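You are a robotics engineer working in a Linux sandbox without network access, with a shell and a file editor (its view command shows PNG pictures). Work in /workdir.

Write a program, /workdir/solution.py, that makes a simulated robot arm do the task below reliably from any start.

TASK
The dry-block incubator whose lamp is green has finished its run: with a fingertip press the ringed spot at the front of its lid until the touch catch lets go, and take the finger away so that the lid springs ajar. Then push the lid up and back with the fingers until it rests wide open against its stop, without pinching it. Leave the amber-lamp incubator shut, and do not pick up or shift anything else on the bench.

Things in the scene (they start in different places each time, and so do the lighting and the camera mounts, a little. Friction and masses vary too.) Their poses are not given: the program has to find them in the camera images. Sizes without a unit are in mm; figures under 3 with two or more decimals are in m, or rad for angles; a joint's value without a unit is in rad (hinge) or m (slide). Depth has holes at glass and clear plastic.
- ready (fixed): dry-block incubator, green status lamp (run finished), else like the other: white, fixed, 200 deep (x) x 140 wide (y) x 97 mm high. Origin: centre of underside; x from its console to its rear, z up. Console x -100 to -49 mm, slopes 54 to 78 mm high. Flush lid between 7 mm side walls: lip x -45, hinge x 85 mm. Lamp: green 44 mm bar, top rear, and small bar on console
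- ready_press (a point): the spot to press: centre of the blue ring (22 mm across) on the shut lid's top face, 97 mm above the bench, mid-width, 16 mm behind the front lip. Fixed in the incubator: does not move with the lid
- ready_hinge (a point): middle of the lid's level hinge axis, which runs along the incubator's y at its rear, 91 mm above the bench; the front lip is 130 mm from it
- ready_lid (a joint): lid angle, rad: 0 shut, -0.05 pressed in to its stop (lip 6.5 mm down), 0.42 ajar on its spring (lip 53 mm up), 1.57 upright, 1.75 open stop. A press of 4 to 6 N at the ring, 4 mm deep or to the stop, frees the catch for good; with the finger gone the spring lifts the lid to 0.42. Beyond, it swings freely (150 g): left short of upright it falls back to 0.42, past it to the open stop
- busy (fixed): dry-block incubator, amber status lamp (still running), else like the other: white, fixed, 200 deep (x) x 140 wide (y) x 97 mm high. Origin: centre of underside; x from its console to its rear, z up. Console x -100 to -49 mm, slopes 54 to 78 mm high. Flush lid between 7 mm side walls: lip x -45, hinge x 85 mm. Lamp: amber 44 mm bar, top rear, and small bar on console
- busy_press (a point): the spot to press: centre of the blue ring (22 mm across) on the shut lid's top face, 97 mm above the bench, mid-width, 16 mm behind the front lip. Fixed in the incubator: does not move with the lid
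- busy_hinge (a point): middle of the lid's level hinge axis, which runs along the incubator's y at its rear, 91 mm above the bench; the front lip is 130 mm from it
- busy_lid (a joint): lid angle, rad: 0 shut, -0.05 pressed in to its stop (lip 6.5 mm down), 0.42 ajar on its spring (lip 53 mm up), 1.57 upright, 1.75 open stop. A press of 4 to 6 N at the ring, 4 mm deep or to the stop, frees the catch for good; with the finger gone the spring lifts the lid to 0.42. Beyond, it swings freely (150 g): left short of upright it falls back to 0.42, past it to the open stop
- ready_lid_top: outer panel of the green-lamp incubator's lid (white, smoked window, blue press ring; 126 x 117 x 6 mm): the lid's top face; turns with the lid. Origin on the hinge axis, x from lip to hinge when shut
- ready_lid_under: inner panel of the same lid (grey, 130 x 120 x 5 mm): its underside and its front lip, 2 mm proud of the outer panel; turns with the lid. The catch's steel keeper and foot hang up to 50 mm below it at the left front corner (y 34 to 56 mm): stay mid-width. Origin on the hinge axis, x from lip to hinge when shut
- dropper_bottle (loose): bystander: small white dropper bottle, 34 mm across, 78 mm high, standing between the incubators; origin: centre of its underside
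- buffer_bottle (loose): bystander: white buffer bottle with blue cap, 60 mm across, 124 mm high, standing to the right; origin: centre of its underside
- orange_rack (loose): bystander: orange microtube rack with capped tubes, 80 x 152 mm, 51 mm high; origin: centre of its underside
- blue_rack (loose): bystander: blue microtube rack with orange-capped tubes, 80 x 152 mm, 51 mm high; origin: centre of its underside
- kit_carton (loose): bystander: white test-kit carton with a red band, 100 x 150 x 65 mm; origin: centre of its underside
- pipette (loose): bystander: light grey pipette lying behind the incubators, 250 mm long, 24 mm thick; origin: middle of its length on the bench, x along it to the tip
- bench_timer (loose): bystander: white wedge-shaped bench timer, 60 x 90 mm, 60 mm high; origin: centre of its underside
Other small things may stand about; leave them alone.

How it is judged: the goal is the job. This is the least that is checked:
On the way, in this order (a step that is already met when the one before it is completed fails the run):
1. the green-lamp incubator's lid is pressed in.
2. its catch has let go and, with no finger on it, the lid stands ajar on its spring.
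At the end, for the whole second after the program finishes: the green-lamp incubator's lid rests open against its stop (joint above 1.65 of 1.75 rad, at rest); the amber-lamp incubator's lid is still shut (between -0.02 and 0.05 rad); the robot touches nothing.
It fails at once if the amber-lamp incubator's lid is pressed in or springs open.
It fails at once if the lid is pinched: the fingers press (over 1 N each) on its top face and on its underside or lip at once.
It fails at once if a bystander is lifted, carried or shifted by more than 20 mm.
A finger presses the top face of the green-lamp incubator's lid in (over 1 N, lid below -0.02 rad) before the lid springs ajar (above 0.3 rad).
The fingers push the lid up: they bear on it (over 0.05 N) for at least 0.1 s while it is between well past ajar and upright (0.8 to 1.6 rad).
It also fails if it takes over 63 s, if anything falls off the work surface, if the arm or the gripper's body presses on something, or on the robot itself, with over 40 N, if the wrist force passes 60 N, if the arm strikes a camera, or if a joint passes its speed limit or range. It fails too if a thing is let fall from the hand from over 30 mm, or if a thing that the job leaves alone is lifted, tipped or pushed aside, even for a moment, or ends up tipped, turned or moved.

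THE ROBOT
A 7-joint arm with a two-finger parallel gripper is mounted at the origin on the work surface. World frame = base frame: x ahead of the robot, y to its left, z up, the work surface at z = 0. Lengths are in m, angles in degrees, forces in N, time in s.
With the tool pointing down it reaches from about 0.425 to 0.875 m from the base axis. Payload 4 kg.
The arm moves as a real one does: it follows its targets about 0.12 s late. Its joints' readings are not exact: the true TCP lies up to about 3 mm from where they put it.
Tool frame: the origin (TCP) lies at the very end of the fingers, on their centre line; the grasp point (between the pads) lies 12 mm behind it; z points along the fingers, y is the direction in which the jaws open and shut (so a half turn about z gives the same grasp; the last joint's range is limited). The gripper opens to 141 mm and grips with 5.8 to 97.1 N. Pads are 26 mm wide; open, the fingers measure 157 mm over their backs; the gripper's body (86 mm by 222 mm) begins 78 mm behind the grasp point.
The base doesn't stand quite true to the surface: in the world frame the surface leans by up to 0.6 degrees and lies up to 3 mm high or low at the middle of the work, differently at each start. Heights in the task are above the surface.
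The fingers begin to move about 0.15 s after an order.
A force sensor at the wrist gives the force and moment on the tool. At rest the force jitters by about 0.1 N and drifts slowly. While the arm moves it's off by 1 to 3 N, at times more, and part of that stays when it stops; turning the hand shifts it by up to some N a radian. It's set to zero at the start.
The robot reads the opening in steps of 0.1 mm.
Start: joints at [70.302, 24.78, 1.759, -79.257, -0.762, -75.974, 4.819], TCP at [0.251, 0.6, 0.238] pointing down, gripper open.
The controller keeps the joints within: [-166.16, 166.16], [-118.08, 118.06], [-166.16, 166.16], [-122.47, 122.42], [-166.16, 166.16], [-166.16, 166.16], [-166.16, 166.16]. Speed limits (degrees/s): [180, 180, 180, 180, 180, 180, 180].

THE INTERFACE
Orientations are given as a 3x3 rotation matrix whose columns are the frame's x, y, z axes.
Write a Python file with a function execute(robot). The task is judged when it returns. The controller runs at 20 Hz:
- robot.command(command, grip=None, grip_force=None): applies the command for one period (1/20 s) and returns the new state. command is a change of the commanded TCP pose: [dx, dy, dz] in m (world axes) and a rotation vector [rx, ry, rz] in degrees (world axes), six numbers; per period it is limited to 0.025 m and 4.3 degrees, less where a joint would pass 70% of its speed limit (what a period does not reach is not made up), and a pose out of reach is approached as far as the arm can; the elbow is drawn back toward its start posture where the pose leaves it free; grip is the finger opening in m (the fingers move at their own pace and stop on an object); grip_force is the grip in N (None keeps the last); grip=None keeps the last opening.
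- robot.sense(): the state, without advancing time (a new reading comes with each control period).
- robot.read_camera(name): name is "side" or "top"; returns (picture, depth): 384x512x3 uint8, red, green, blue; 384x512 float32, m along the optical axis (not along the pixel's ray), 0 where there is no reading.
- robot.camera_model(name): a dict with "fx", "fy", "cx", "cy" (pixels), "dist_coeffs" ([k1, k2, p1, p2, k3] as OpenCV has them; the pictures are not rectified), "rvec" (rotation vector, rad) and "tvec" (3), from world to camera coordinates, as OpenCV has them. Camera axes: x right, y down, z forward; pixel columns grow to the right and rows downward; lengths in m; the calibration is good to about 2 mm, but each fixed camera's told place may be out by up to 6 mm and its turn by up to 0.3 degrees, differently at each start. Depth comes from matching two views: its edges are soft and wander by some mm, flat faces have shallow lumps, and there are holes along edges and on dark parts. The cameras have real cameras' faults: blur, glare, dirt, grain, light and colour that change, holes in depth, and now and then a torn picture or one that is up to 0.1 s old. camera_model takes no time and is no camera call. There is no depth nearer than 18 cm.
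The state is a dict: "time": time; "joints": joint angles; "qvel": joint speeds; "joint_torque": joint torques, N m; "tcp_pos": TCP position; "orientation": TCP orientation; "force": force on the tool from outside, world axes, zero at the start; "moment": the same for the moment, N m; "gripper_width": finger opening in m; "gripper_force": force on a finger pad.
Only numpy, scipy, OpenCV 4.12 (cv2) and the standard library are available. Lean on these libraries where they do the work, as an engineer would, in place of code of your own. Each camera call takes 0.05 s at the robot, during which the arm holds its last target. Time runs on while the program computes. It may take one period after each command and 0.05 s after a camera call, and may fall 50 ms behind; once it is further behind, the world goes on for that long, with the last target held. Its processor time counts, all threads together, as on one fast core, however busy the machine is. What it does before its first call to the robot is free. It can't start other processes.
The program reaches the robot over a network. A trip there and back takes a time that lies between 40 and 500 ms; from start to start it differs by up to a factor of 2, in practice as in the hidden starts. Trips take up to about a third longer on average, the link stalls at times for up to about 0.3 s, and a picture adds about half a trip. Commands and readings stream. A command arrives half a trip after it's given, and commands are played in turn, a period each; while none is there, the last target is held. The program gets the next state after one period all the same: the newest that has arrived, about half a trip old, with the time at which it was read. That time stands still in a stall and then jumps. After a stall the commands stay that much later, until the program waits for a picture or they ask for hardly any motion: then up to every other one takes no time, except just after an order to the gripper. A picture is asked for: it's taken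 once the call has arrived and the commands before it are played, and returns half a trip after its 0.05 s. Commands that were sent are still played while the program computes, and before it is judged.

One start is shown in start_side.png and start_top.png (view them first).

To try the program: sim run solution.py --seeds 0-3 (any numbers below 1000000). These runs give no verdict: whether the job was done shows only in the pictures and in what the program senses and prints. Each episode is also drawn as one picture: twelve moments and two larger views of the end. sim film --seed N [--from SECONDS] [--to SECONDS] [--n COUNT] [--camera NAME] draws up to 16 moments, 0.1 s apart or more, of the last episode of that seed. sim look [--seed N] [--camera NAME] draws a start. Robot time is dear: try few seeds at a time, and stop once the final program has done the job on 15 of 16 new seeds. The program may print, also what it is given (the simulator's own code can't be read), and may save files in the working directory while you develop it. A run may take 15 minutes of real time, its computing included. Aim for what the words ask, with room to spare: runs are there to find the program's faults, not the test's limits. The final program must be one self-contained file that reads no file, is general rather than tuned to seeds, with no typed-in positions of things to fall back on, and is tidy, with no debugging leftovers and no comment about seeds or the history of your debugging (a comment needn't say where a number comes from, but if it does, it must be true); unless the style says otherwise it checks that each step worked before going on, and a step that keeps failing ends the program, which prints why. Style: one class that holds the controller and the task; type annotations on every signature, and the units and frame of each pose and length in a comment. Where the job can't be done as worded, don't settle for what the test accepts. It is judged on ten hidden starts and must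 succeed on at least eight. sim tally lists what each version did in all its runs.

View /workdir/start_side.png

View /workdir/start_top.png

```bash
cd /workdir; ls -la; sim --help; sim run --help; sim look --help; sim film --help; nproc; python3 -c "import cv2,scipy,sys;print(cv2.__version__,scipy.__version__,sys.version)"; python3 -c "import matplotlib"
```

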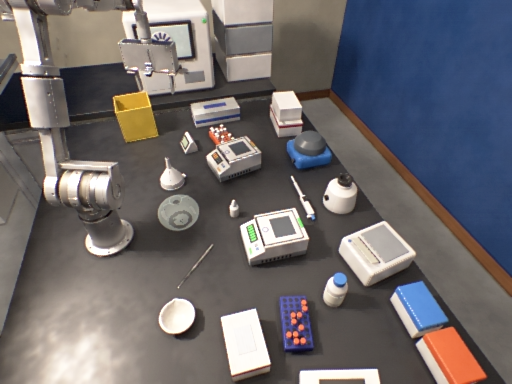

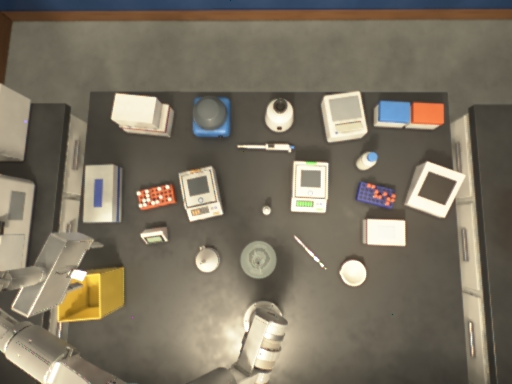

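```text
total 472
drwxr-xr-x  3 agent agent   4096 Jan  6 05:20 .
drwxr-xr-x 23 root  root    4096 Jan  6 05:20 ..
drwxr-xr-x  2 agent agent   4096 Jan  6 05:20 pics
-rw-r--r--  1 agent agent 257252 Jan  1  1970 start_side.png
-rw-r--r--  1 agent agent 211025 Jan  1  1970 start_top.png
usage: sim [-h] {run,look,film,tally} ...

positional arguments:
  {run,look,film,tally}

options:
  -h, --help            show this help message and exit
usage: sim run [-h] [--seeds SEEDS] [--film] program

positional arguments:
  program

options:
  -h, --help     show this help message and exit
  --seeds SEEDS
  --film
usage: sim look [-h] [--seed SEED] [--camera CAMERA]

options:
  -h, --help       show this help message and exit
  --seed SEED
  --camera CAMERA
usage: sim film [-h] [--seed SEED] [--from START] [--to STOP] [--n N]
                [--camera CAMERA]

options:
  -h, --help       show this help message and exit
  --seed SEED
  --from START
  --to STOP
  --n N
  --camera CAMERA
4
4.12.0 1.16.1 3.13.15 (main, Aug  5 2026, 12:25:43) [GCC 15.3.0]
Traceback (most recent call last):
  File "<string>", line 1, in <module>
    import matplotlib
ModuleNotFoundError: No module named 'matplotlib'
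```

```bash
cd /workdir; mkdir -p data; cat > cap.py <<'E'
import numpy as np, pickle, time, os
def execute(robot):
    d={'state':robot.sense()}
    for c in ('top','side'):
        d[c+'_m']=robot.camera_model(c)
        d[c]=[]
        for i in range(4):
            d[c].append(robot.read_camera(c)); print(c,robot.sense()['time'])
    n=len(os.listdir('data'))
    pickle.dump(d,open(f'data/c{n}.pkl','wb'))
    print(n,d['state'],d['top_m'],d['side_m'])
E
sim run cap.py --seeds 0-3; ls data pics; sim look --seed 5
```

```text
seed 0: ran (2.37 s)
  peaks (forces smoothed over 0.04 s; joint_speed as a share of its limit): {'wrist_N': 0.02, 'joint_speed': 0.0}
  printed:
    top 0.1083
    top 0.2417
    top 0.375
    top 0.5083
    side 0.6417
    side 0.775
    side 0.9083
    side 1.0333
    1 {'time': 0.0, 'joints': array([ 70.23669596,  24.78138993,   1.95764529, -79.53831954,
            -0.5644891 , -75.84399186,   4.92039529]), 'qvel': array([-0.04916535, -0.04164556, -0.02922208,  0.01623808,  0.01353689,
            0.08795481,  0.01564785]), 'joint_torque': array([-3.12570455e-01, -4.42961624e+01, -2.11119193e+00,  1.47352337e+01,
           -1.20558365e+00, -1.45446388e-01,  8.64794127e-03]), 'tcp_pos': array([0.24840993, 0.59915074, 0.23603922]), 'orientation': array([[ 0.38696612,  0.92207845, -0.00534326],
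           [ 0.92208902, -0.38697648, -0.00102347],
           [-0.00301144, -0.00453091, -0.9999852 ]]), 'force': array([0., 0., 0.]), 'moment': array([-0.00146942, -0.00095048, -0.00221025]), 'gripper_force': 0.0, 'gripper_width': 0.14056300000000002} {'fx': 278.6346666666667, 'fy': 278.6346666666667, 'cx': 263.21200000000005, 'cy': 191.12133333333335, 'dist_coeffs': array([0., 0., 0., 0., 0.]), 'rvec': array([ 2.13595878, -2.15223383,  0.15351931]), 'tvec': array([-0.01196034,  0.55823287,  1.14714887])} {'fx': 312.232, 'fy': 311.79200000000003, 'cx': 260.212, 'cy': 192.116, 'dist_coeffs': array([-0.05142,  0.05872, -0.00047,  0.00085, -0.01933]), 'rvec': array([ 2.32230894, -0.32465722,  0.14251455]), 'tvec': array([-0.53544111,  0.1561802 ,  1.09718417])}
seed 1: ran (2.24 s)
  peaks (forces smoothed over 0.04 s; joint_speed as a share of its limit): {'wrist_N': 0.54, 'joint_speed': 0.0}
  printed:
    top 0.0917
    top 0.2167
    top 0.325
    top 0.4417
    side 0.5667
    side 0.6833
    side 0.8
    side 0.9167
    3 {'time': 0.0, 'joints': array([ 70.49115116,  24.78213024,   1.95895414, -79.5367246 ,
            -0.56416714, -75.83655142,   4.92647797]), 'qvel': array([ 0.56200909, -0.07128707,  0.44960925, -0.01529659, -0.00965168,
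            0.01269046,  0.04903526]), 'joint_torque': array([-6.12085594e-01, -4.39801060e+01, -1.90434424e+00,  1.47500383e+01,
           -1.22254175e+00, -7.88207757e-02,  8.41864030e-03]), 'tcp_pos': array([0.24575103, 0.60031223, 0.23604141]), 'orientation': array([[ 3.82948463e-01,  9.23754450e-01, -5.30945562e-03],
           [ 9.23765255e-01, -3.82958139e-01, -9.04337936e-04],
           [-2.86868544e-03, -4.55837580e-03, -9.99985496e-01]]), 'force': array([0., 0., 0.]), 'moment': array([ 0.00218109, -0.00499024,  0.00147641]), 'gripper_force': 0.0, 'gripper_width': 0.14056300000000002} {'fx': 278.6346666666667, 'fy': 278.6346666666667, 'cx': 263.21200000000005, 'cy': 191.12133333333335, 'dist_coeffs': array([0., 0., 0., 0., 0.]), 'rvec': array([ 2.12260395, -2.16595514,  0.15596034]), 'tvec': array([0.0101694 , 0.5543826 , 1.16727122])} {'fx': 312.232, 'fy': 311.79200000000003, 'cx': 260.212, 'cy': 192.116, 'dist_coeffs': array([-0.05142,  0.05872, -0.00047,  0.00085, -0.01933]), 'rvec': array([ 2.33396949, -0.37128936,  0.11471704]), 'tvec': array([-0.52424311,  0.18291502,  1.10101232])}
seed 2: ran (2.36 s)
  peaks (forces smoothed over 0.04 s; joint_speed as a share of its limit): {'wrist_N': 0.01, 'joint_speed': 0.0}
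  printed:
    top 0.1083
    top 0.2333
    top 0.375
    top 0.5
    side 0.6333
    side 0.7667
    side 0.9
    side 1.0333
    0 {'time': 0.0, 'joints': array([ 70.18041082,  24.78181828,   1.96257178, -79.26349957,
            -0.75835803, -75.82863508,   4.91086151]), 'qvel': array([ 0.03677345, -0.00612863,  0.01352762, -0.02776655, -0.00740416,
            0.09187288,  0.00765803]), 'joint_torque': array([-9.80540990e-03, -4.44138030e+01, -1.92476001e+00,  1.87703504e+01,
           -1.62832681e+00, -1.13872349e-01, -1.51938984e-03]), 'tcp_pos': array([0.25085245, 0.60083405, 0.23826442]), 'orientation': array([[ 3.86948650e-01,  9.22101006e-01, -6.90865508e-04],
           [ 9.22098371e-01, -3.86945450e-01,  2.79507240e-03],
           [ 2.31001181e-03, -1.71859545e-03, -9.99995855e-01]]), 'force': array([0., 0., 0.]), 'moment': array([ 0.0005493 ,  0.00286574, -0.00156079]), 'gripper_force': 0.0, 'gripper_width': 0.14056300000000002} {'fx': 278.6346666666667, 'fy': 278.6346666666667, 'cx': 263.21200000000005, 'cy': 191.12133333333335, 'dist_coeffs': array([0., 0., 0., 0., 0.]), 'rvec': array([ 2.16806195, -2.13371382,  0.18452397]), 'tvec': array([-0.0240073,  0.5600679,  1.1674841])} {'fx': 312.232, 'fy': 311.79200000000003, 'cx': 260.212, 'cy': 192.116, 'dist_coeffs': array([-0.05142,  0.05872, -0.00047,  0.00085, -0.01933]), 'rvec': array([ 2.35049509, -0.35206555,  0.15612413]), 'tvec': array([-0.54522901,  0.16080756,  1.10345913])}
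seed 3: ran (2.53 s)
  peaks (forces smoothed over 0.04 s; joint_speed as a share of its limit): {'wrist_N': 0.26, 'joint_speed': 0.0}
  printed:
    top 0.125
    top 0.275
    top 0.425
    top 0.575
    side 0.725
    side 0.875
    side 1.0333
    side 1.1917
    2 {'time': 0.0, 'joints': array([ 70.11518305,  24.78186541,   1.96196105, -79.5413803 ,
            -0.5708888 , -75.83699648,   4.89103247]), 'qvel': array([ 0.18208188,  0.01034606,  0.10386933, -0.00387015,  0.06454094,
            0.00032721,  0.02373539]), 'joint_torque': array([ 8.41481720e-02, -4.43482478e+01, -1.82193750e+00,  1.47811981e+01,
           -1.13179093e+00, -6.51826723e-02,  1.93776849e-02]), 'tcp_pos': array([0.24968381, 0.59865182, 0.23601303]), 'orientation': array([[ 3.88360283e-01,  9.21492642e-01, -5.25378602e-03],
           [ 9.21502924e-01, -3.88370190e-01, -9.77605313e-04],
           [-2.94126998e-03, -4.46171610e-03, -9.99985721e-01]]), 'force': array([0., 0., 0.]), 'moment': array([-0.00145161, -0.002018  , -0.00308588]), 'gripper_force': 0.0, 'gripper_width': 0.14056300000000002} {'fx': 278.6346666666667, 'fy': 278.6346666666667, 'cx': 263.21200000000005, 'cy': 191.12133333333335, 'dist_coeffs': array([0., 0., 0., 0., 0.]), 'rvec': array([ 2.17294666, -2.12416626,  0.12770769]), 'tvec': array([-0.0018072 ,  0.53695777,  1.17712309])} {'fx': 312.232, 'fy': 311.79200000000003, 'cx': 260.212, 'cy': 192.116, 'dist_coeffs': array([-0.05142,  0.05872, -0.00047,  0.00085, -0.01933]), 'rvec': array([ 2.33107349, -0.33829723,  0.16548096]), 'tvec': array([-0.52275053,  0.15561591,  1.07236207])}
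4 run
data:
c0.pkl
c1.pkl
c2.pkl
c3.pkl

pics:
picture: /workdir/pics/look_1.png
```

```bash
cd /workdir; cat > v.py <<'E'
import pickle,cv2,numpy as np
rows=[]
for n in range(4):
    d=pickle.load(open(f'data/c{n}.pkl','rb'))
    im,dp=d['top'][0]
    a=cv2.resize(im[130:260,150:370,::-1],None,fx=4,fy=4,interpolation=cv2.INTER_CUBIC)
    m=d['top_m'];R=cv2.Rodrigues(m['rvec'])[0]
    v,u=np.mgrid[:384,:512]
    P=(np.dstack([(u-m['cx'])/m['fx']*dp,(v-m['cy'])/m['fy']*dp,dp])-m['tvec'])@R
    print(-R.T@m['tvec'], -cv2.Rodrigues(d['side_m']['rvec'])[0].T@d['side_m']['tvec'])
    h=cv2.applyColorMap(np.clip((P[...,2]+.01)/.13*255,0,255).astype(np.uint8),cv2.COLORMAP_TURBO);h[dp==0]=0
    b=cv2.resize(h[130:260,150:370],None,fx=4,fy=4,interpolation=cv2.INTER_NEAREST)
    rows.append(np.hstack([a,b]))
cv2.imwrite('v0.png',np.vstack(rows[:2]));cv2.imwrite('v1.png',np.vstack(rows[2:]))
rows=[]
for n in range(4):
    d=pickle.load(open(f'data/c{n}.pkl','rb'))
    rows.append(cv2.resize(d['side'][0][0][110:290,170:360,::-1],None,fx=4,fy=4,interpolation=cv2.INTER_CUBIC))
cv2.imwrite('v2.png',np.vstack([np.hstack(rows[:2]),np.hstack(rows[2:])]))
E
python3 v.py
```

View /workdir/v0.png

View /workdir/v1.png

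View /workdir/v2.png

View /workdir/pics/look_1.png

```text
[0.37671435 0.00643698 1.23907885] [ 0.31837785 -0.78283792  0.90915133]
[ 0.3851814  -0.01926059  1.21613397] [ 0.32429124 -0.79966655  0.87765092]
[ 0.37962938 -0.00532782  1.23685037] [ 0.29498565 -0.77343785  0.87305337]
[ 0.37769744 -0.00124176  1.2358433 ] [ 0.3311183  -0.77995001  0.89585464]
```

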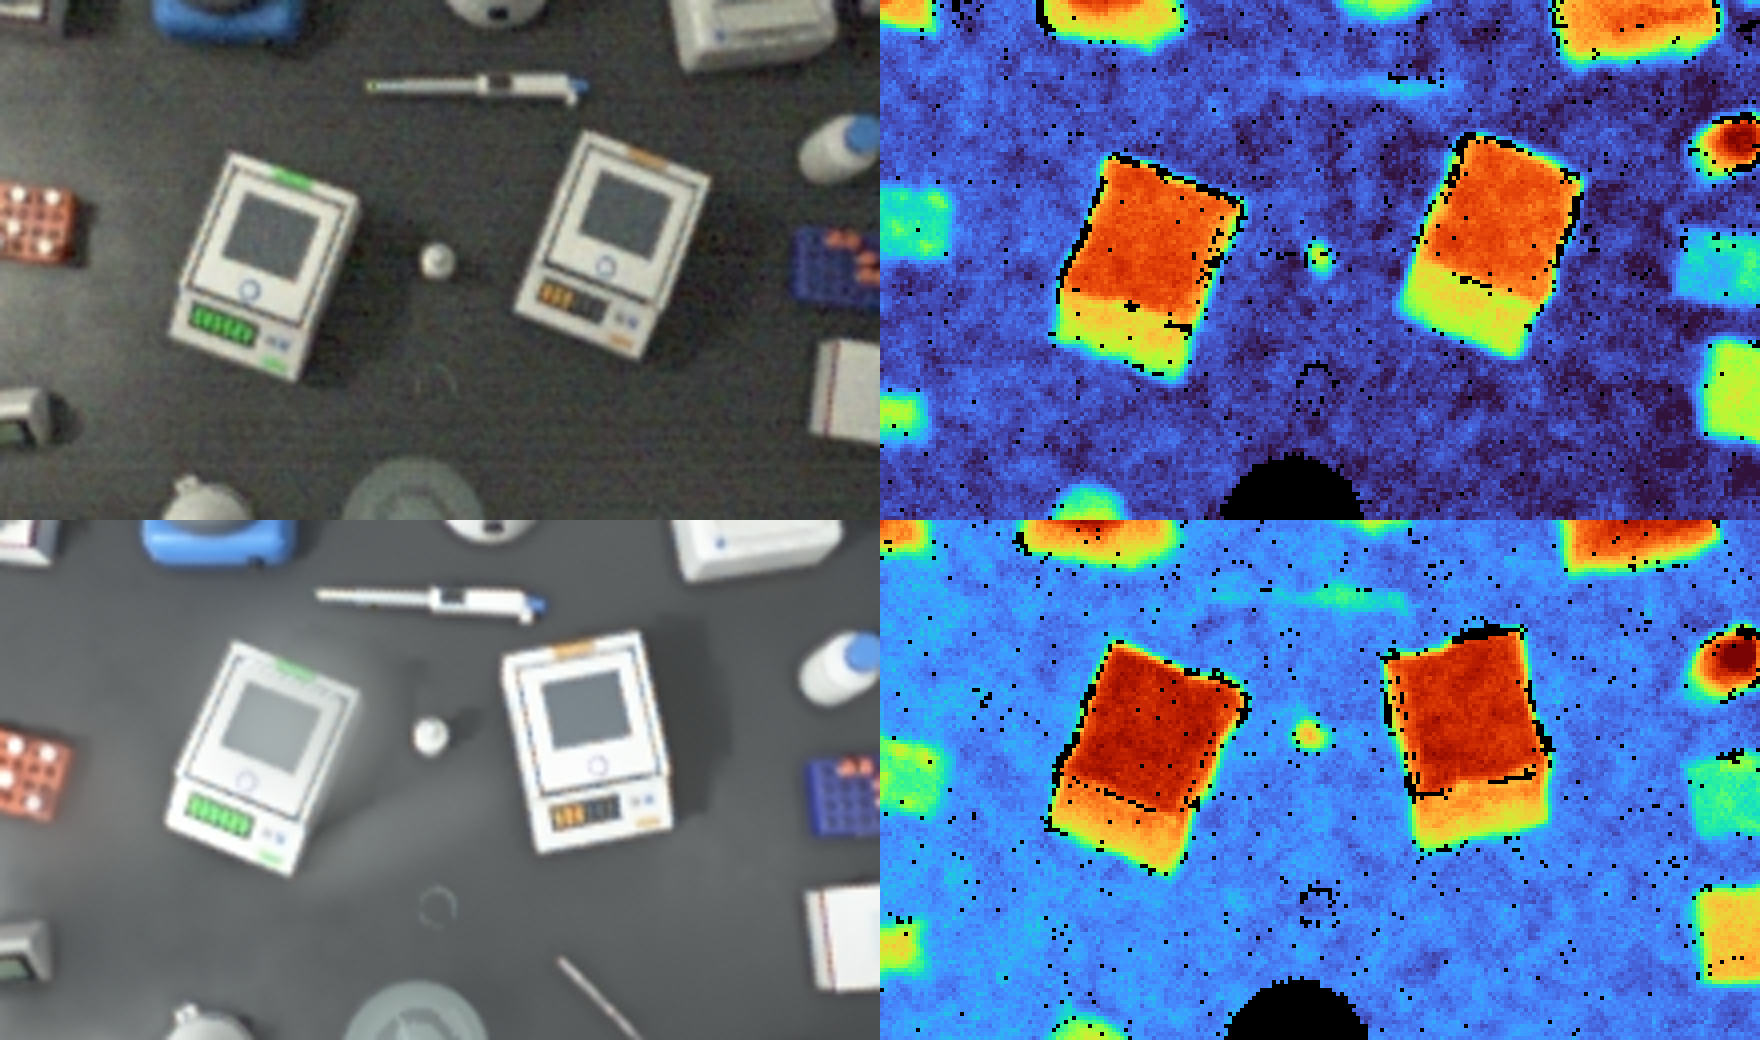

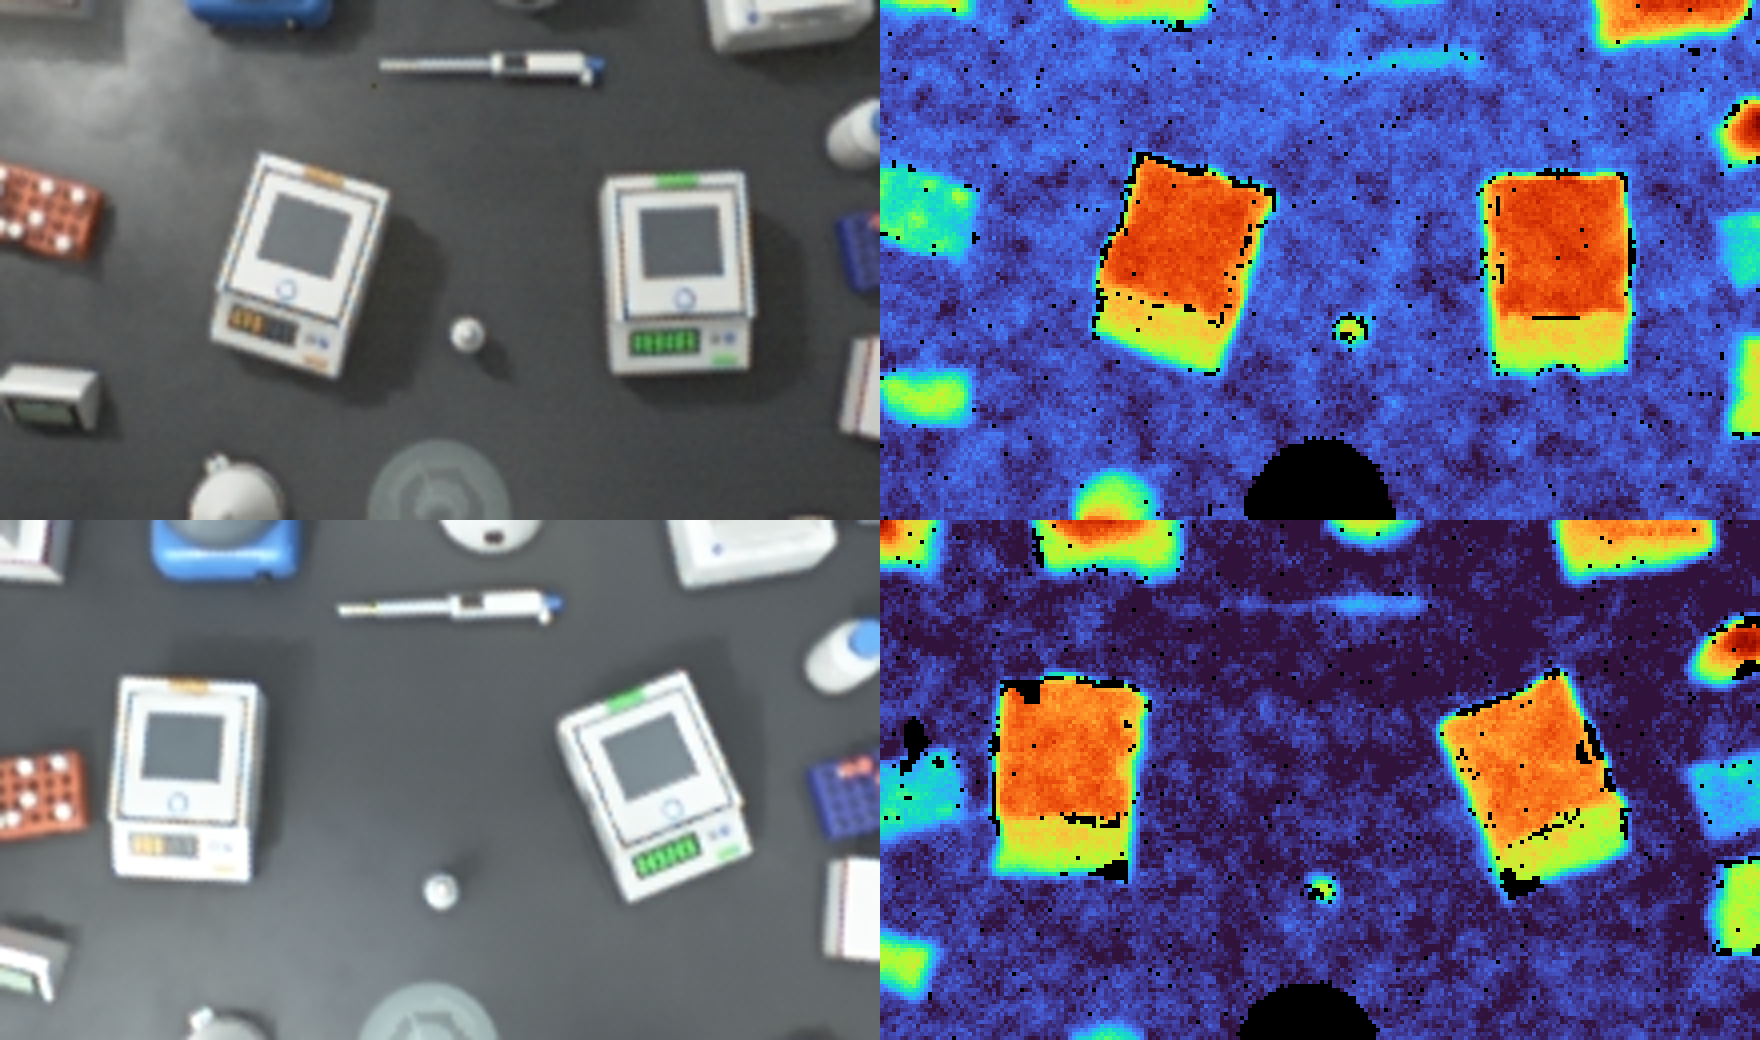

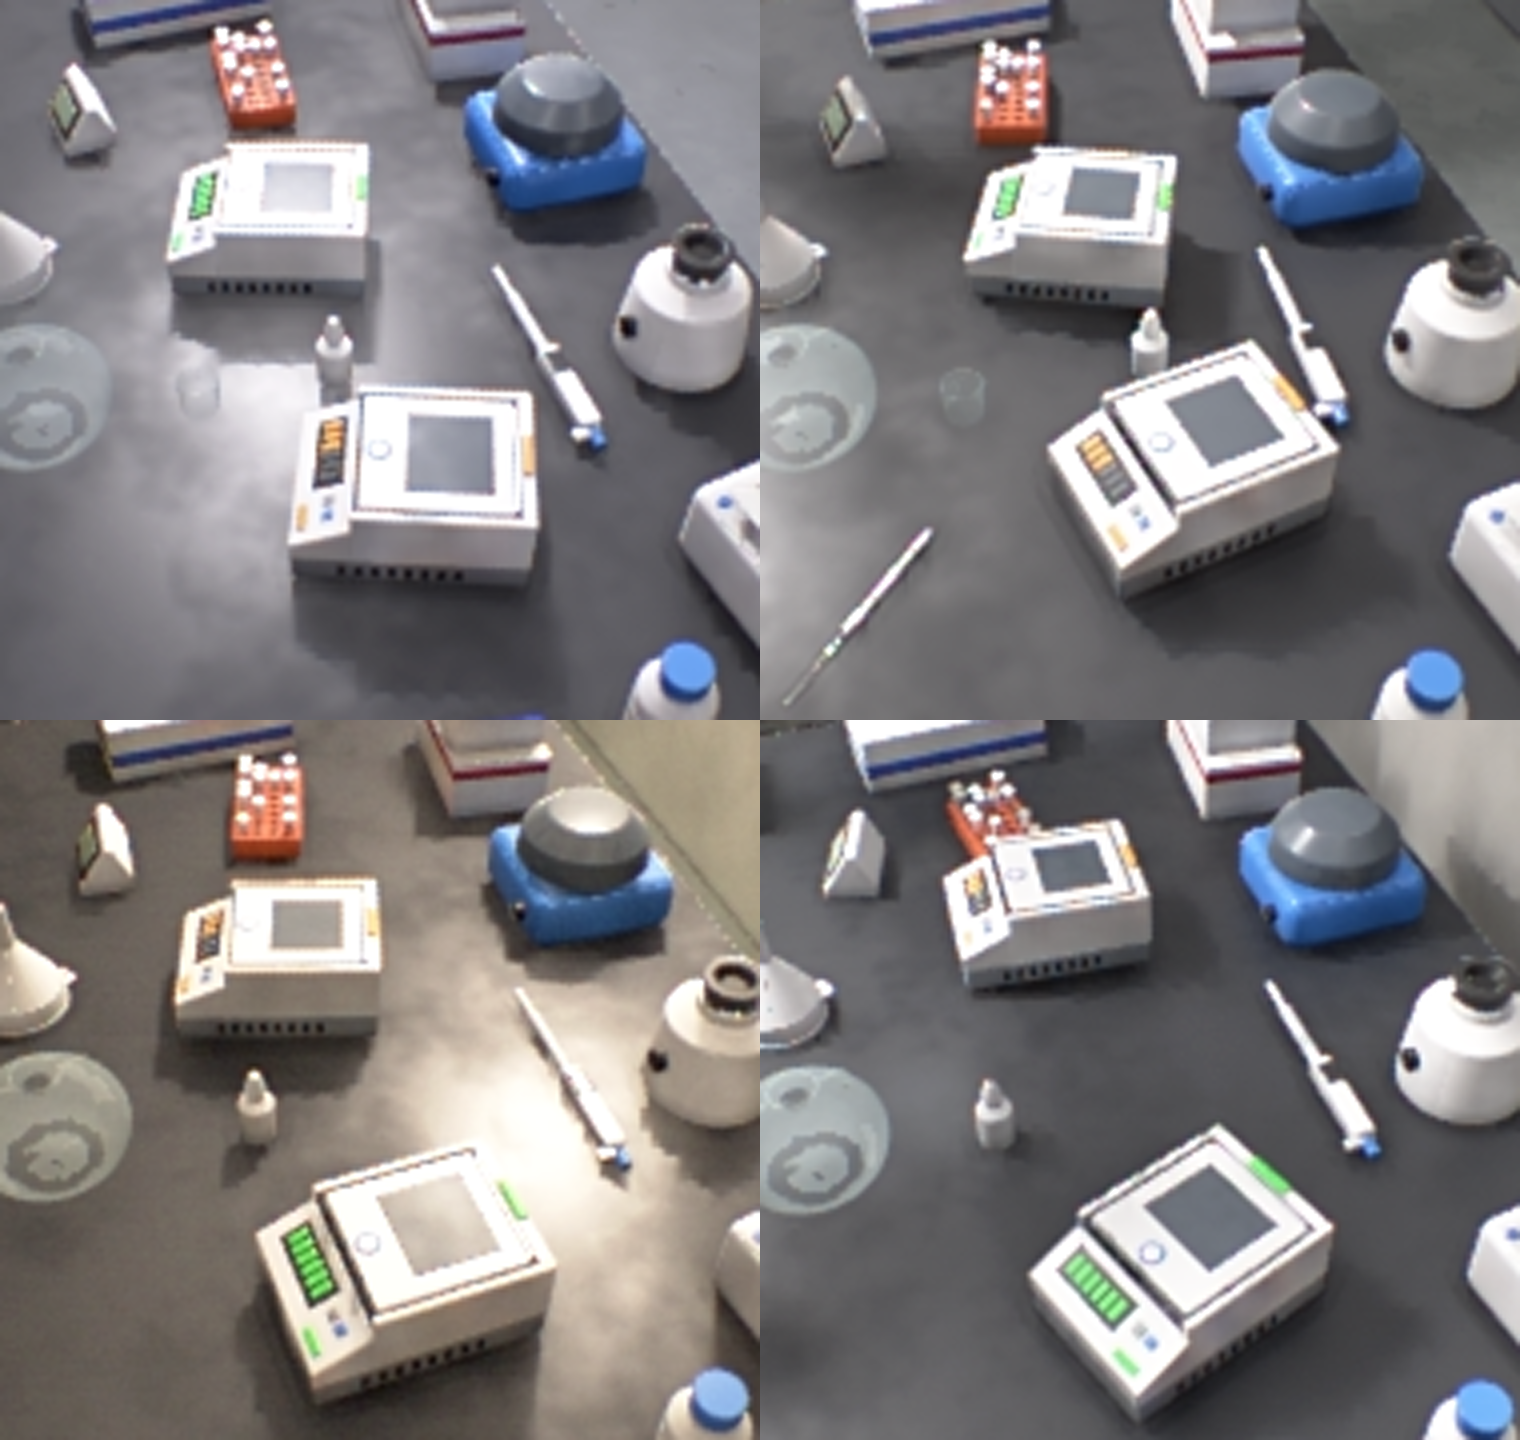

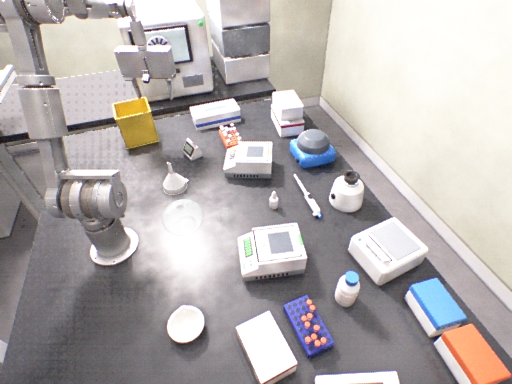

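```bash
cd /workdir; cat > v.py <<'E'
import pickle,cv2,numpy as np
def proj(m,P): return cv2.projectPoints(P.reshape(-1,3),m['rvec'],m['tvec'],np.array([[m['fx'],0,m['cx']],[0,m['fy'],m['cy']],[0,0,1]]),m['dist_coeffs'])[0].reshape(P.shape[:-1]+(2,)).astype(np.float32)
def rect(m,im,c,yaw,z=.097):
    g=np.arange(-120,121)*1e-3; X,Y=np.meshgrid(g,g)
    P=np.dstack([c[0]+X*np.cos(yaw)-Y*np.sin(yaw),c[1]+X*np.sin(yaw)+Y*np.cos(yaw),X*0+z])
    return cv2.remap(im,proj(m,P),None,cv2.INTER_CUBIC)
tiles=[];ref=None;al=[]
for n in range(4):
    d=pickle.load(open(f'data/c{n}.pkl','rb'))
    im=np.median([f[0] for f in d['top']],0).astype(np.float32);dp=np.median([f[1] for f in d['top']],0)
    m=d['top_m'];R=cv2.Rodrigues(m['rvec'])[0]
    v,u=np.mgrid[:384,:512]
    P=(np.dstack([(u-m['cx'])/m['fx']*dp,(v-m['cy'])/m['fy']*dp,dp])-m['tvec'])@R
    k=(abs(P[...,2])<.025)&(dp>0)&(P[...,0]>.3)&(P[...,0]<.9)&(abs(P[...,1])<.5)
    for it in range(4):
        A=np.dstack([P[...,:2],dp*0+1]);c=np.linalg.lstsq(A[k],P[k][:,2],rcond=None)[0];h=P[...,2]-A@c;k&=abs(h)<.008
    print(c,h[k].std())
    mask=((abs(h-.097)<.012)&(dp>0)).astype(np.uint8);mask=cv2.morphologyEx(mask,cv2.MORPH_CLOSE,np.ones((3,3)))
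    N,L,S,_=cv2.connectedComponentsWithStats(mask)
    for i in range(1,N):
        if S[i,4]<300: continue
        k=(L==i)&(abs(h-.097)<.015);r=cv2.minAreaRect(P[k][:,:2].astype(np.float32));print(S[i,4],np.round(r[0],3),np.round(r[1],3),r[2],np.median(h[k]))
        if r[0][0]<.75 and abs(r[0][1])<.35 and r[0][0]>.4:
            yaw=np.radians((r[2]+45)%90-45);cc=np.array(r[0])-.026*np.array([np.cos(yaw),np.sin(yaw)])
            t=rect(m,im,cc,yaw);g=t.mean(2)
            if ref is None: ref=g
            M=np.zeros_like(g,np.uint8);M[45:195,65:225]=1
            _,W=cv2.findTransformECC(ref,g,np.eye(2,3,dtype=np.float32),cv2.MOTION_EUCLIDEAN,(3,50,1e-5),M,5)
            al.append(cv2.warpAffine(t,W,(241,241),flags=cv2.WARP_INVERSE_MAP|1))
            tiles.append(np.vstack([t,rect(d['side_m'],np.median([f[0] for f in d['side']],0).astype(np.float32),cc,yaw)]))
cv2.imwrite('v0.png',np.hstack(tiles)[...,::-1])
a=np.mean(al,0);cv2.imwrite('v1.png',cv2.resize(a,None,fx=4,fy=4)[...,::-1])
np.set_printoptions(linewidth=200)
print(list(zip(range(-120,121,2),a[112:128,::2,0].mean(0).astype(int).tolist())))
print(list(zip(range(-120,121,2),a[::2,135:165,0].mean(1).astype(int).tolist())))
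E
python3 v.py
```

View /workdir/v0.png

View /workdir/v1.png

```text
[ 0.00548845  0.00699711 -0.00357332] 0.002722765001937742
943 [ 0.868 -0.34 ] [0.162 0.146] 5.510648250579834 0.08762928646306883
961 [ 0.588 -0.189] [0.135 0.143] 72.65703582763672 0.09673998382933713
1002 [0.553 0.177] [0.136 0.146] 71.3691177368164 0.09605825835604698
304 [0.47  1.028] [0.24  0.036] 5.6717939376831055 0.09655219422360313
[-0.00076037  0.00710941  0.012662  ] 0.002687081845795233
1066 [ 0.866 -0.336] [0.166 0.142] 8.561684608459473 0.08866179801492353
956 [ 0.604 -0.152] [0.145 0.122] 10.171379089355469 0.09567851959941996
1035 [0.585 0.168] [0.137 0.14 ] 68.9703140258789 0.09581381076376361
364 [0.43  1.012] [0.319 0.038] 7.099373817443848 0.0934658803280228
[ 9.47650736e-03 -1.01187563e-05 -3.41440096e-03] 0.0027205859140682687
370 [0.817 1.099] [0.037 0.296] 86.36668395996094 0.09757313008725012
1036 [ 0.866 -0.339] [0.169 0.142] 7.063391208648682 0.08709533521250523
1014 [0.535 0.167] [0.14  0.144] 80.02086639404297 0.09553992721868547
1038 [ 0.536 -0.224] [0.144 0.134] 3.340571403503418 0.09571820866530174
465 [0.392 1.015] [0.355 0.022] 2.3813633918762207 0.0968980002595749
[-0.00914331  0.00368712 -0.00144453] 0.00273443422335635
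1664 [1.439 0.26 ] [0.023 1.892] 0.09281067550182343 0.09553611567432818
303 [0.834 1.117] [0.284 0.03 ] 5.066421985626221 0.09507780577205414
975 [ 0.863 -0.333] [0.166 0.137] 6.360971450805664 0.08707722283950609
1004 [ 0.551 -0.206] [0.143 0.137] 22.189661026000977 0.0955047431594244
1048 [0.571 0.282] [0.139 0.145] 86.3340072631836 0.09638210576676988
531 [0.39  1.031] [0.383 0.037] 5.747276782989502 0.09666381848740009
[(-120, 72), (-118, 70), (-116, 68), (-114, 68), (-112, 73), (-110, 85), (-108, 107), (-106, 137), (-104, 169), (-102, 196), (-100, 213), (-98, 220), (-96, 220), (-94, 218), (-92, 208), (-90, 186), (-88, 153), (-86, 120), (-84, 99), (-82, 93), (-80, 94), (-78, 94), (-76, 94), (-74, 94), (-72, 94), (-70, 94), (-68, 96), (-66, 105), (-64, 122), (-62, 152), (-60, 180), (-58, 196), (-56, 192), (-54, 171), (-52, 143), (-50, 131), (-48, 145), (-46, 170), (-44, 188), (-42, 193), (-40, 190), (-38, 193), (-36, 201), (-34, 206), (-32, 207), (-30, 205), (-28, 199), (-26, 192), (-24, 190), (-22, 197), (-20, 208), (-18, 218), (-16, 222), (-14, 221), (-12, 212), (-10, 190), (-8, 160), (-6, 133), (-4, 117), (-2, 112), (0, 111), (2, 111), (4, 112), (6, 112), (8, 112), (10, 112), (12, 112), (14, 112), (16, 112), (18, 113), (20, 112), (22, 112), (24, 112), (26, 112), (28, 112), (30, 112), (32, 112), (34, 111), (36, 111), (38, 111), (40, 111), (42, 111), (44, 111), (46, 111), (48, 110), (50, 110), (52, 110), (54, 110), (56, 111), (58, 117), (60, 130), (62, 154), (64, 183), (66, 207), (68, 220), (70, 223), (72, 223), (74, 221), (76, 216), (78, 204), (80, 186), (82, 168), (84, 158), (86, 158), (88, 162), (90, 168), (92, 170), (94, 163), (96, 146), (98, 123), (100, 102), (102, 89), (104, 83), (106, 81), (108, 81), (110, 82), (112, 82), (114, 82), (116, 79), (118, 55), (120, 15)]
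[(-120, 55), (-118, 64), (-116, 64), (-114, 64), (-112, 63), (-110, 63), (-108, 63), (-106, 63), (-104, 62), (-102, 62), (-100, 62), (-98, 61), (-96, 61), (-94, 61), (-92, 61), (-90, 61), (-88, 61), (-86, 62), (-84, 65), (-82, 70), (-80, 76), (-78, 86), (-76, 103), (-74, 132), (-72, 169), (-70, 198), (-68, 204), (-66, 188), (-64, 167), (-62, 163), (-60, 180), (-58, 202), (-56, 216), (-54, 220), (-52, 222), (-50, 223), (-48, 220), (-46, 208), (-44, 182), (-42, 152), (-40, 129), (-38, 117), (-36, 112), (-34, 110), (-32, 111), (-30, 111), (-28, 111), (-26, 111), (-24, 111), (-22, 111), (-20, 111), (-18, 112), (-16, 112), (-14, 112), (-12, 112), (-10, 112), (-8, 111), (-6, 111), (-4, 111), (-2, 112), (0, 112), (2, 112), (4, 112), (6, 112), (8, 112), (10, 112), (12, 112), (14, 112), (16, 112), (18, 112), (20, 112), (22, 112), (24, 111), (26, 111), (28, 111), (30, 111), (32, 111), (34, 116), (36, 128), (38, 154), (40, 186), (42, 211), (44, 222), (46, 225), (48, 226), (50, 227), (52, 226), (54, 218), (56, 196), (58, 173), (60, 172), (62, 192), (64, 212), (66, 215), (68, 201), (70, 176), (72, 152), (74, 132), (76, 114), (78, 99), (80, 89), (82, 84), (84, 83), (86, 83), (88, 83), (90, 83), (92, 84), (94, 84), (96, 84), (98, 85), (100, 86), (102, 86), (104, 86), (106, 87), (108, 88), (110, 88), (112, 89), (114, 75), (116, 67), (118, 40), (120, 34)]
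[ WARN:0@1.095] global loadsave.cpp:1063 imwrite_ Unsupported depth image for selected encoder is fallbacked to CV_8U.
```

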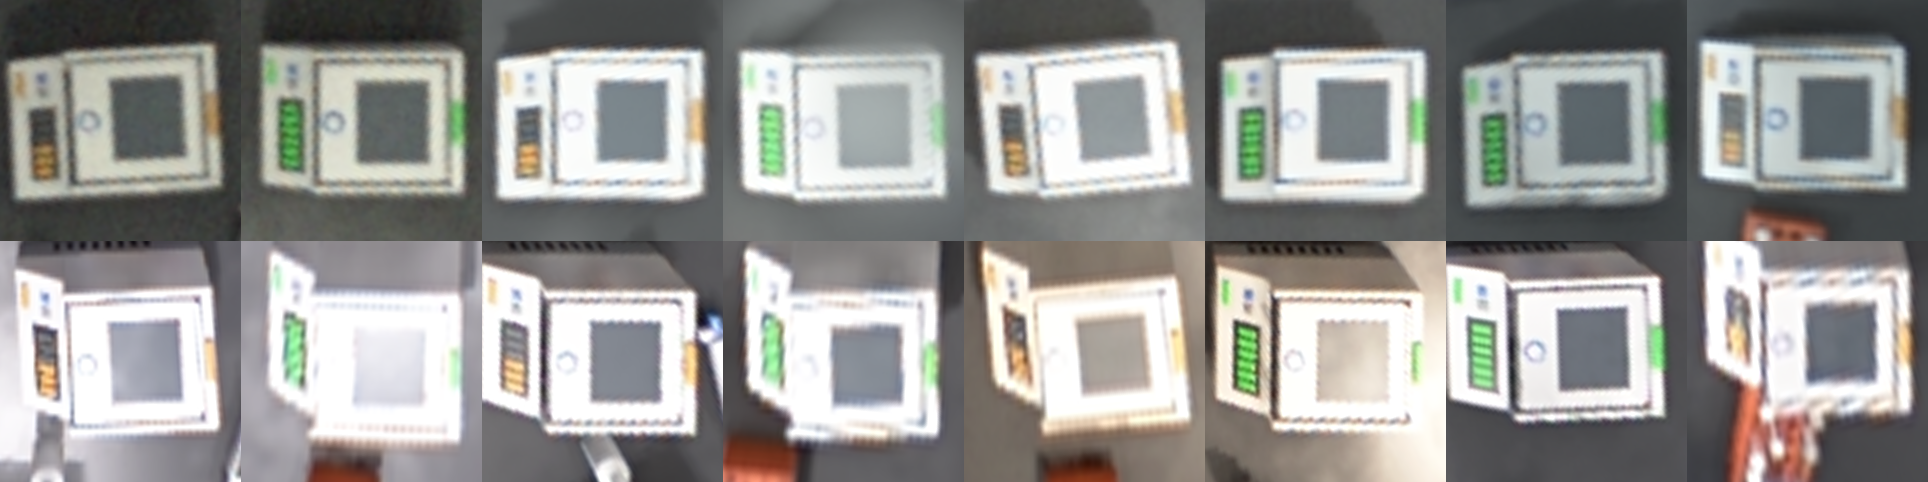

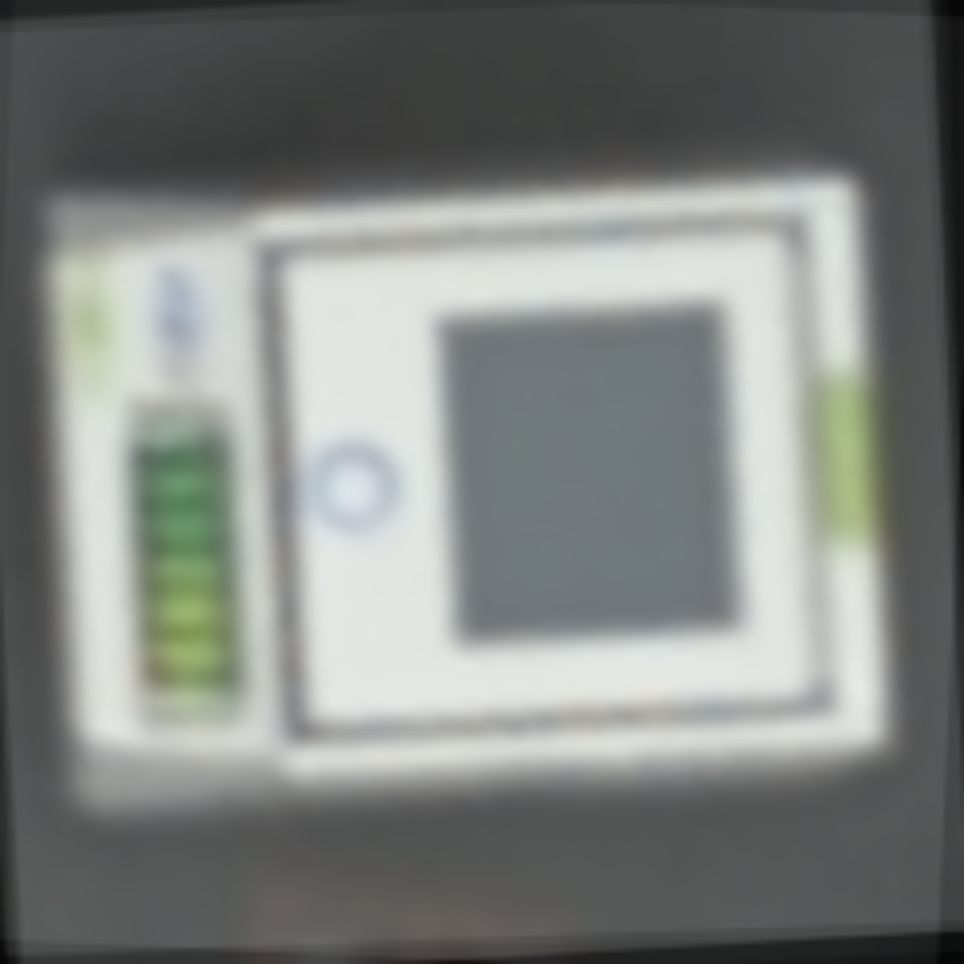

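```bash
cd /workdir; cat > solution.py <<'E'
"""Open the lid of the dry-block incubator whose lamp is green.

Lengths are in m, angles in rad, forces in N and times in s, unless a comment says otherwise.
World frame: the robot's base. Incubator frame: origin at the centre of its underside, x from
console to rear, z up. Tool frame: origin at the fingertips, z along the fingers, y across the jaws.
"""
from typing import Any, NamedTuple

import cv2
import numpy as np
from scipy.spatial.transform import Rotation

# The incubator (m, incubator frame).
TOP_Z = 0.097
RING = np.array([-0.029, 0.0, TOP_Z])
HINGE = np.array([0.085, 0.0, 0.091])
DECK_CENTRE_X = 0.0275              # middle of the flat top, lip to rear wall
DECK_SIZE = (0.110, 0.175)          # accepted side lengths of the flat top as seen in depth
PANEL_X, PANEL_HALF_Y = (-0.042, 0.080), 0.055   # part of the lid's top face that is matched
WINDOW_X, WINDOW_HALF_Y = (-0.005, 0.0655), 0.0405
RING_RADII = (0.008, 0.011)
LID_LENGTH = 0.130                  # hinge axis to lip
LID_UNDER = 0.005                   # hinge axis to underside
LID_AJAR, LID_OPEN = 0.42, 1.75     # rad

# Perception.
PIXEL = 0.001                       # m per pixel of a rectified picture
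RAY_ERROR = 0.0035                  # m, expected miss of a camera's ray at the bench
HEIGHT_ERROR = 0.0025               # m, expected error of the bench's height, world frame

# Motion.
PERIOD = 0.05
FINGER_HALF_WIDTH = 0.013           # m, tool x
TRAVEL_Z = 0.28                     # m, world frame: fingertip height that clears everything
UP = np.array([0.0, 0.0, 1.0])


class StepFailed(Exception):
    """A step did not work; the message says why."""


class View(NamedTuple):
    """What one camera sees."""
    model: dict[str, Any]
    picture: np.ndarray             # red, green, blue
    depth: np.ndarray               # m along the optical axis, 0 where there is no reading


class LidOpener:
    """The controller and the task."""

    def __init__(self, robot: Any) -> None:
        self.robot = robot
        self.state = robot.sense()
        self.position = np.array(self.state["tcp_pos"])               # commanded TCP, m, world
        self.attitude = Rotation.from_matrix(self.state["orientation"])  # commanded, tool to world
        self.origin = np.zeros(3)                                     # incubator's origin, m, world
        self.heading = Rotation.identity()                            # incubator to world

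    # ------------------------------------------------------------------ cameras

    def look(self, camera: str, frames: int) -> View:
        """The median of several frames, which drops grain and torn pictures."""
        shots = [self.robot.read_camera(camera) for _ in range(frames)]
        picture, depth = (np.median(part, axis=0).astype(np.float32) for part in zip(*shots))
        return View(self.robot.camera_model(camera), picture, depth)

    @staticmethod
    def intrinsics(view: View) -> tuple[np.ndarray, np.ndarray]:
        """OpenCV's camera matrix and distortion coefficients."""
        m = view.model
        return (np.array([[m["fx"], 0, m["cx"]], [0, m["fy"], m["cy"]], [0, 0, 1]]),
                np.asarray(m["dist_coeffs"], float))

    @staticmethod
    def camera_pose(view: View) -> tuple[Rotation, np.ndarray]:
        """The rotation from camera to world, and the camera's place (m, world)."""
        turn = Rotation.from_rotvec(np.array(view.model["rvec"])).inv()
        return turn, -turn.apply(np.array(view.model["tvec"]))

    def project(self, view: View, points: np.ndarray) -> np.ndarray:
        """The pixels (column, row) of points (m, world; any shape ending in 3)."""
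        pixels, _ = cv2.projectPoints(points.reshape(-1, 3), np.array(view.model["rvec"]),
                                      np.array(view.model["tvec"]), *self.intrinsics(view))
        return pixels.reshape(*points.shape[:-1], 2).astype(np.float32)

    def cloud(self, view: View) -> np.ndarray:
        """A point (m, world) for each pixel; one without depth lies at the camera."""
        rows, columns = np.indices(view.depth.shape, np.float32)
        rays = cv2.undistortPoints(np.dstack([columns, rows]).reshape(-1, 1, 2), *self.intrinsics(view))
        points = cv2.convertPointsToHomogeneous(rays)[:, 0] * view.depth.reshape(-1, 1)
        turn, place = self.camera_pose(view)
        return (turn.apply(points) + place).reshape(*view.depth.shape, 3)

    @staticmethod
    def grid(x_range: tuple[float, float], half_y: float, step: float = PIXEL) -> np.ndarray:
        """Points on a rectangle at the height of the shut lid (m, incubator); x along the columns."""
        x, y = np.meshgrid(np.arange(x_range[0], x_range[1] + step / 2, step),
                           np.arange(-half_y, half_y + step / 2, step))
        return np.dstack([x, y, np.full_like(x, TOP_Z)])

    @staticmethod
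    def place(points: np.ndarray, origin: np.ndarray, yaw: float) -> np.ndarray:
        """Points (m, incubator) in the world, for an incubator at origin (m, world) and yaw."""
        return origin + points @ Rotation.from_euler("z", yaw).as_matrix().T

    def sample(self, view: View, image: np.ndarray, points: np.ndarray) -> np.ndarray:
        """The values of an image of this view at a grid of points (m, world)."""
        return cv2.remap(image.astype(np.float32), self.project(view, points), None, cv2.INTER_LINEAR)

    # ------------------------------------------------------------------ finding the incubator

    def candidates(self, view: View) -> list[tuple[np.ndarray, float]]:
        """Rough origin (m, world) and yaw of each thing with an incubator's top and console."""
        points = self.cloud(view)
        radius = np.hypot(points[..., 0], points[..., 1])
        near = (view.depth > 0) & (radius > 0.3) & (radius < 0.95) & (points[..., 0] > 0)
        basis = np.dstack([points[..., :2], np.ones_like(radius)])
        height = points[..., 2]                                       # m above the bench
        for band in (0.03, 0.012, 0.007):
            bench = near & (np.abs(height) < band)
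            plane = np.linalg.lstsq(basis[bench], points[bench][:, 2], rcond=None)[0]
            height = points[..., 2] - basis @ plane
        level = near & (np.abs(height - TOP_Z) < 0.012)
        joined = cv2.morphologyEx(level.astype(np.uint8), cv2.MORPH_CLOSE, np.ones((3, 3)))
        count, labels, stats, _ = cv2.connectedComponentsWithStats(joined)
        console = self.grid((-0.090, -0.060), 0.05, 0.005)
        console[..., 2] = np.interp(console[..., 0], (-0.100, -0.049), (0.054, 0.078))
        found = []
        for label in np.flatnonzero(stats[1:count, cv2.CC_STAT_AREA] > 200) + 1:
            centre, size, degrees = cv2.minAreaRect(points[level & (labels == label)][:, :2].astype(np.float32))
            if min(size) < DECK_SIZE[0] or max(size) > DECK_SIZE[1]:
                continue
            for yaw in np.radians(degrees + np.arange(-180, 180, 90)):
                origin = self.place(np.array([-DECK_CENTRE_X, 0, 0]), np.array([*centre, 0]), yaw)
                seen = self.sample(view, height, self.place(console, origin, yaw))
                if np.median(np.abs(seen - console[..., 2])) < 0.012:
                    found.append((origin, yaw))
        return found

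    def match_lid(self, view: View, origin: np.ndarray, yaw: float) -> tuple[np.ndarray, float, float]:
        """Refine origin (m, world) and yaw on the lid's window and ring; also the correlation."""
        panel = self.grid(PANEL_X, PANEL_HALF_Y)
        x, y = panel[..., 0], panel[..., 1]
        window = (x > WINDOW_X[0]) & (x < WINDOW_X[1]) & (np.abs(y) < WINDOW_HALF_Y)
        from_ring = np.hypot(x - RING[0], y)
        ring = (from_ring > RING_RADII[0]) & (from_ring < RING_RADII[1])
        template = cv2.GaussianBlur((1 - window - 0.5 * ring).astype(np.float32), (0, 0), 2.5)
        margin = 0.025                                                # m searched to each side
        area = self.grid((PANEL_X[0] - margin, PANEL_X[1] + margin), PANEL_HALF_Y + margin)
        seen = self.sample(view, view.picture.mean(axis=2), self.place(area, origin, yaw))
        column, row = cv2.minMaxLoc(cv2.matchTemplate(seen, template, cv2.TM_CCOEFF_NORMED))[3]
        try:
            score, warp = cv2.findTransformECC(
                template, seen, np.float32([[1, 0, column], [0, 1, row]]), cv2.MOTION_EUCLIDEAN,
                (cv2.TERM_CRITERIA_COUNT | cv2.TERM_CRITERIA_EPS, 40, 1e-5), None, 3)
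        except cv2.error:
            return origin, yaw, 0.0
        shift = area[0, 0, :2] + warp @ np.array([*(-panel[0, 0, :2]), PIXEL])
        return self.place(np.array([*shift, 0]), origin, yaw), yaw + np.arctan2(warp[1, 0], warp[0, 0]), score

    def greenness(self, view: View, origin: np.ndarray, yaw: float) -> float:
        """The rear lamp's green less its red, relative to the white lid: negative for amber."""
        lamp, white = (
            np.median(self.sample(view, view.picture, self.place(patch, origin, yaw)), axis=(0, 1))
            for patch in (self.grid((0.092, 0.097), 0.016), self.grid((0.071, 0.077), 0.040)))
        red, green, _ = lamp / np.maximum(white, 1.0)
        return float(green - red)

    def triangulate(self, sightings: list[tuple[View, np.ndarray]]) -> np.ndarray:
        """The ring (m, world) that best fits each camera's ray to it and its known height."""
        rows, values = [UP[None] / HEIGHT_ERROR], [[TOP_Z / HEIGHT_ERROR]]
        for view, ring in sightings:
            ray = ring - self.camera_pose(view)[1]
            across = (np.eye(3) - np.outer(ray, ray) / (ray @ ray)) / RAY_ERROR
            rows.append(across)
            values.append(across @ ring)
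        return np.linalg.lstsq(np.vstack(rows), np.concatenate(values), rcond=None)[0]

    def locate(self) -> None:
        """Find the pose of the green-lamp incubator, with both cameras where both see its lid."""
        top, side = self.look("top", 3), self.look("side", 3)
        matches = [self.match_lid(top, *rough) for rough in self.candidates(top)]
        green = [(origin, yaw) for origin, yaw, score in matches
                 if score > 0.8 and self.greenness(top, origin, yaw) > 0.04]
        if len(green) != 1:
            raise StepFailed(f"{len(green)} incubators with a green lamp were seen")
        origin, yaw = green[0]
        sightings = [(top, self.place(RING, origin, yaw))]
        side_origin, side_yaw, score = self.match_lid(side, origin, yaw)
        if score > 0.8 and abs(side_yaw - yaw) < 0.06:
            if self.greenness(side, side_origin, side_yaw) < -0.04:
                raise StepFailed("the cameras disagree on the lamp's colour")
            sightings.append((side, self.place(RING, side_origin, side_yaw)))
        self.heading = Rotation.from_euler("z", yaw)
        self.origin = self.triangulate(sightings) - self.heading.apply(RING)
E
cat > off.py <<'E'
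import pickle,glob,time,numpy as np,sys
import solution as S
class Fake:
    def __init__(s,d): s.d=d;s.i=0
    def sense(s): return s.d['state']
    def camera_model(s,c): return s.d[c+'_m']
    def read_camera(s,c): s.i+=1; return s.d[c][s.i%len(s.d[c])]
np.set_printoptions(precision=1,suppress=True)
for f in sorted(glob.glob(sys.argv[1] if len(sys.argv)>1 else 'data/c*.pkl')):
    o=S.LidOpener(Fake(pickle.load(open(f,'rb'))));top,side=o.look('top',3),o.look('side',3)
    for r in o.candidates(top):
        a=o.match_lid(top,*r);b=o.match_lid(side,*a[:2])
        print(f,a[0]*1e3,'yaw %.1f sc %.3f g %.2f'%(np.degrees(a[1]),a[2],o.greenness(top,*a[:2])),'rough',(r[0]-a[0])[:2]*1e3,'| side',(b[0]-a[0])[:2]*1e3,'dyaw %.1f sc %.3f g %.2f'%(np.degrees(b[1]-a[1]),b[2],o.greenness(side,*b[:2])))
    t=time.process_time();o.locate();print('   ',o.origin*1e3,time.process_time()-t)
E
python3 off.py
```

```text
data/c0.pkl [ 560.4 -181.6    0. ] yaw -20.6 sc 0.991 g -0.16 rough [-1.4  0.7] | side [-0.7  2.3] dyaw 0.4 sc 0.985 g -0.13
data/c0.pkl [530.5 186.2   0. ] yaw -18.8 sc 0.990 g 0.31 rough [-2.2  0.1] | side [-1.2  5.9] dyaw 0.4 sc 0.910 g 0.15
    [529.5 187.6   0.7] 0.5197561199999998
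data/c1.pkl [ 578.1 -156.5    0. ] yaw 10.2 sc 0.997 g -0.13 rough [-3.2  1.4] | side [-6.4 -1.2] dyaw -0.1 sc 0.998 g -0.14
data/c1.pkl [564.3 182.7   0. ] yaw -22.4 sc 0.954 g 0.17 rough [-2.8 -3.7] | side [-7.7  1. ] dyaw -0.2 sc 0.993 g 0.23
    [560.4 183.2   0.1] 0.46861786699999985
data/c2.pkl [507.5 173.1   0. ] yaw -15.6 sc 0.993 g -0.11 rough [-0.4 -3.6] | side [-0.2 -5.7] dyaw -0.1 sc 0.975 g -0.08
data/c2.pkl [ 508.4 -225.2    0. ] yaw 3.7 sc 0.994 g 0.30 rough [-1.8  0.2] | side [-0.3 -1.4] dyaw 0.1 sc 0.911 g 0.15
    [ 508.3 -225.8   -0.2] 0.5196060059999996
data/c3.pkl [ 524.4 -212.8    0. ] yaw 20.6 sc 0.988 g 0.29 rough [ 2.  -2.5] | side [  4.4 -14.7] dyaw -0.4 sc 0.996 g 0.37
data/c3.pkl [542.6 282.1   0. ] yaw -4.1 sc 0.993 g -0.15 rough [1.1 2.2] | side [  4.6 -17.2] dyaw -0.4 sc 0.990 g -0.14
    [ 527.3 -218.6   -2.2] 0.4993047820000003
```

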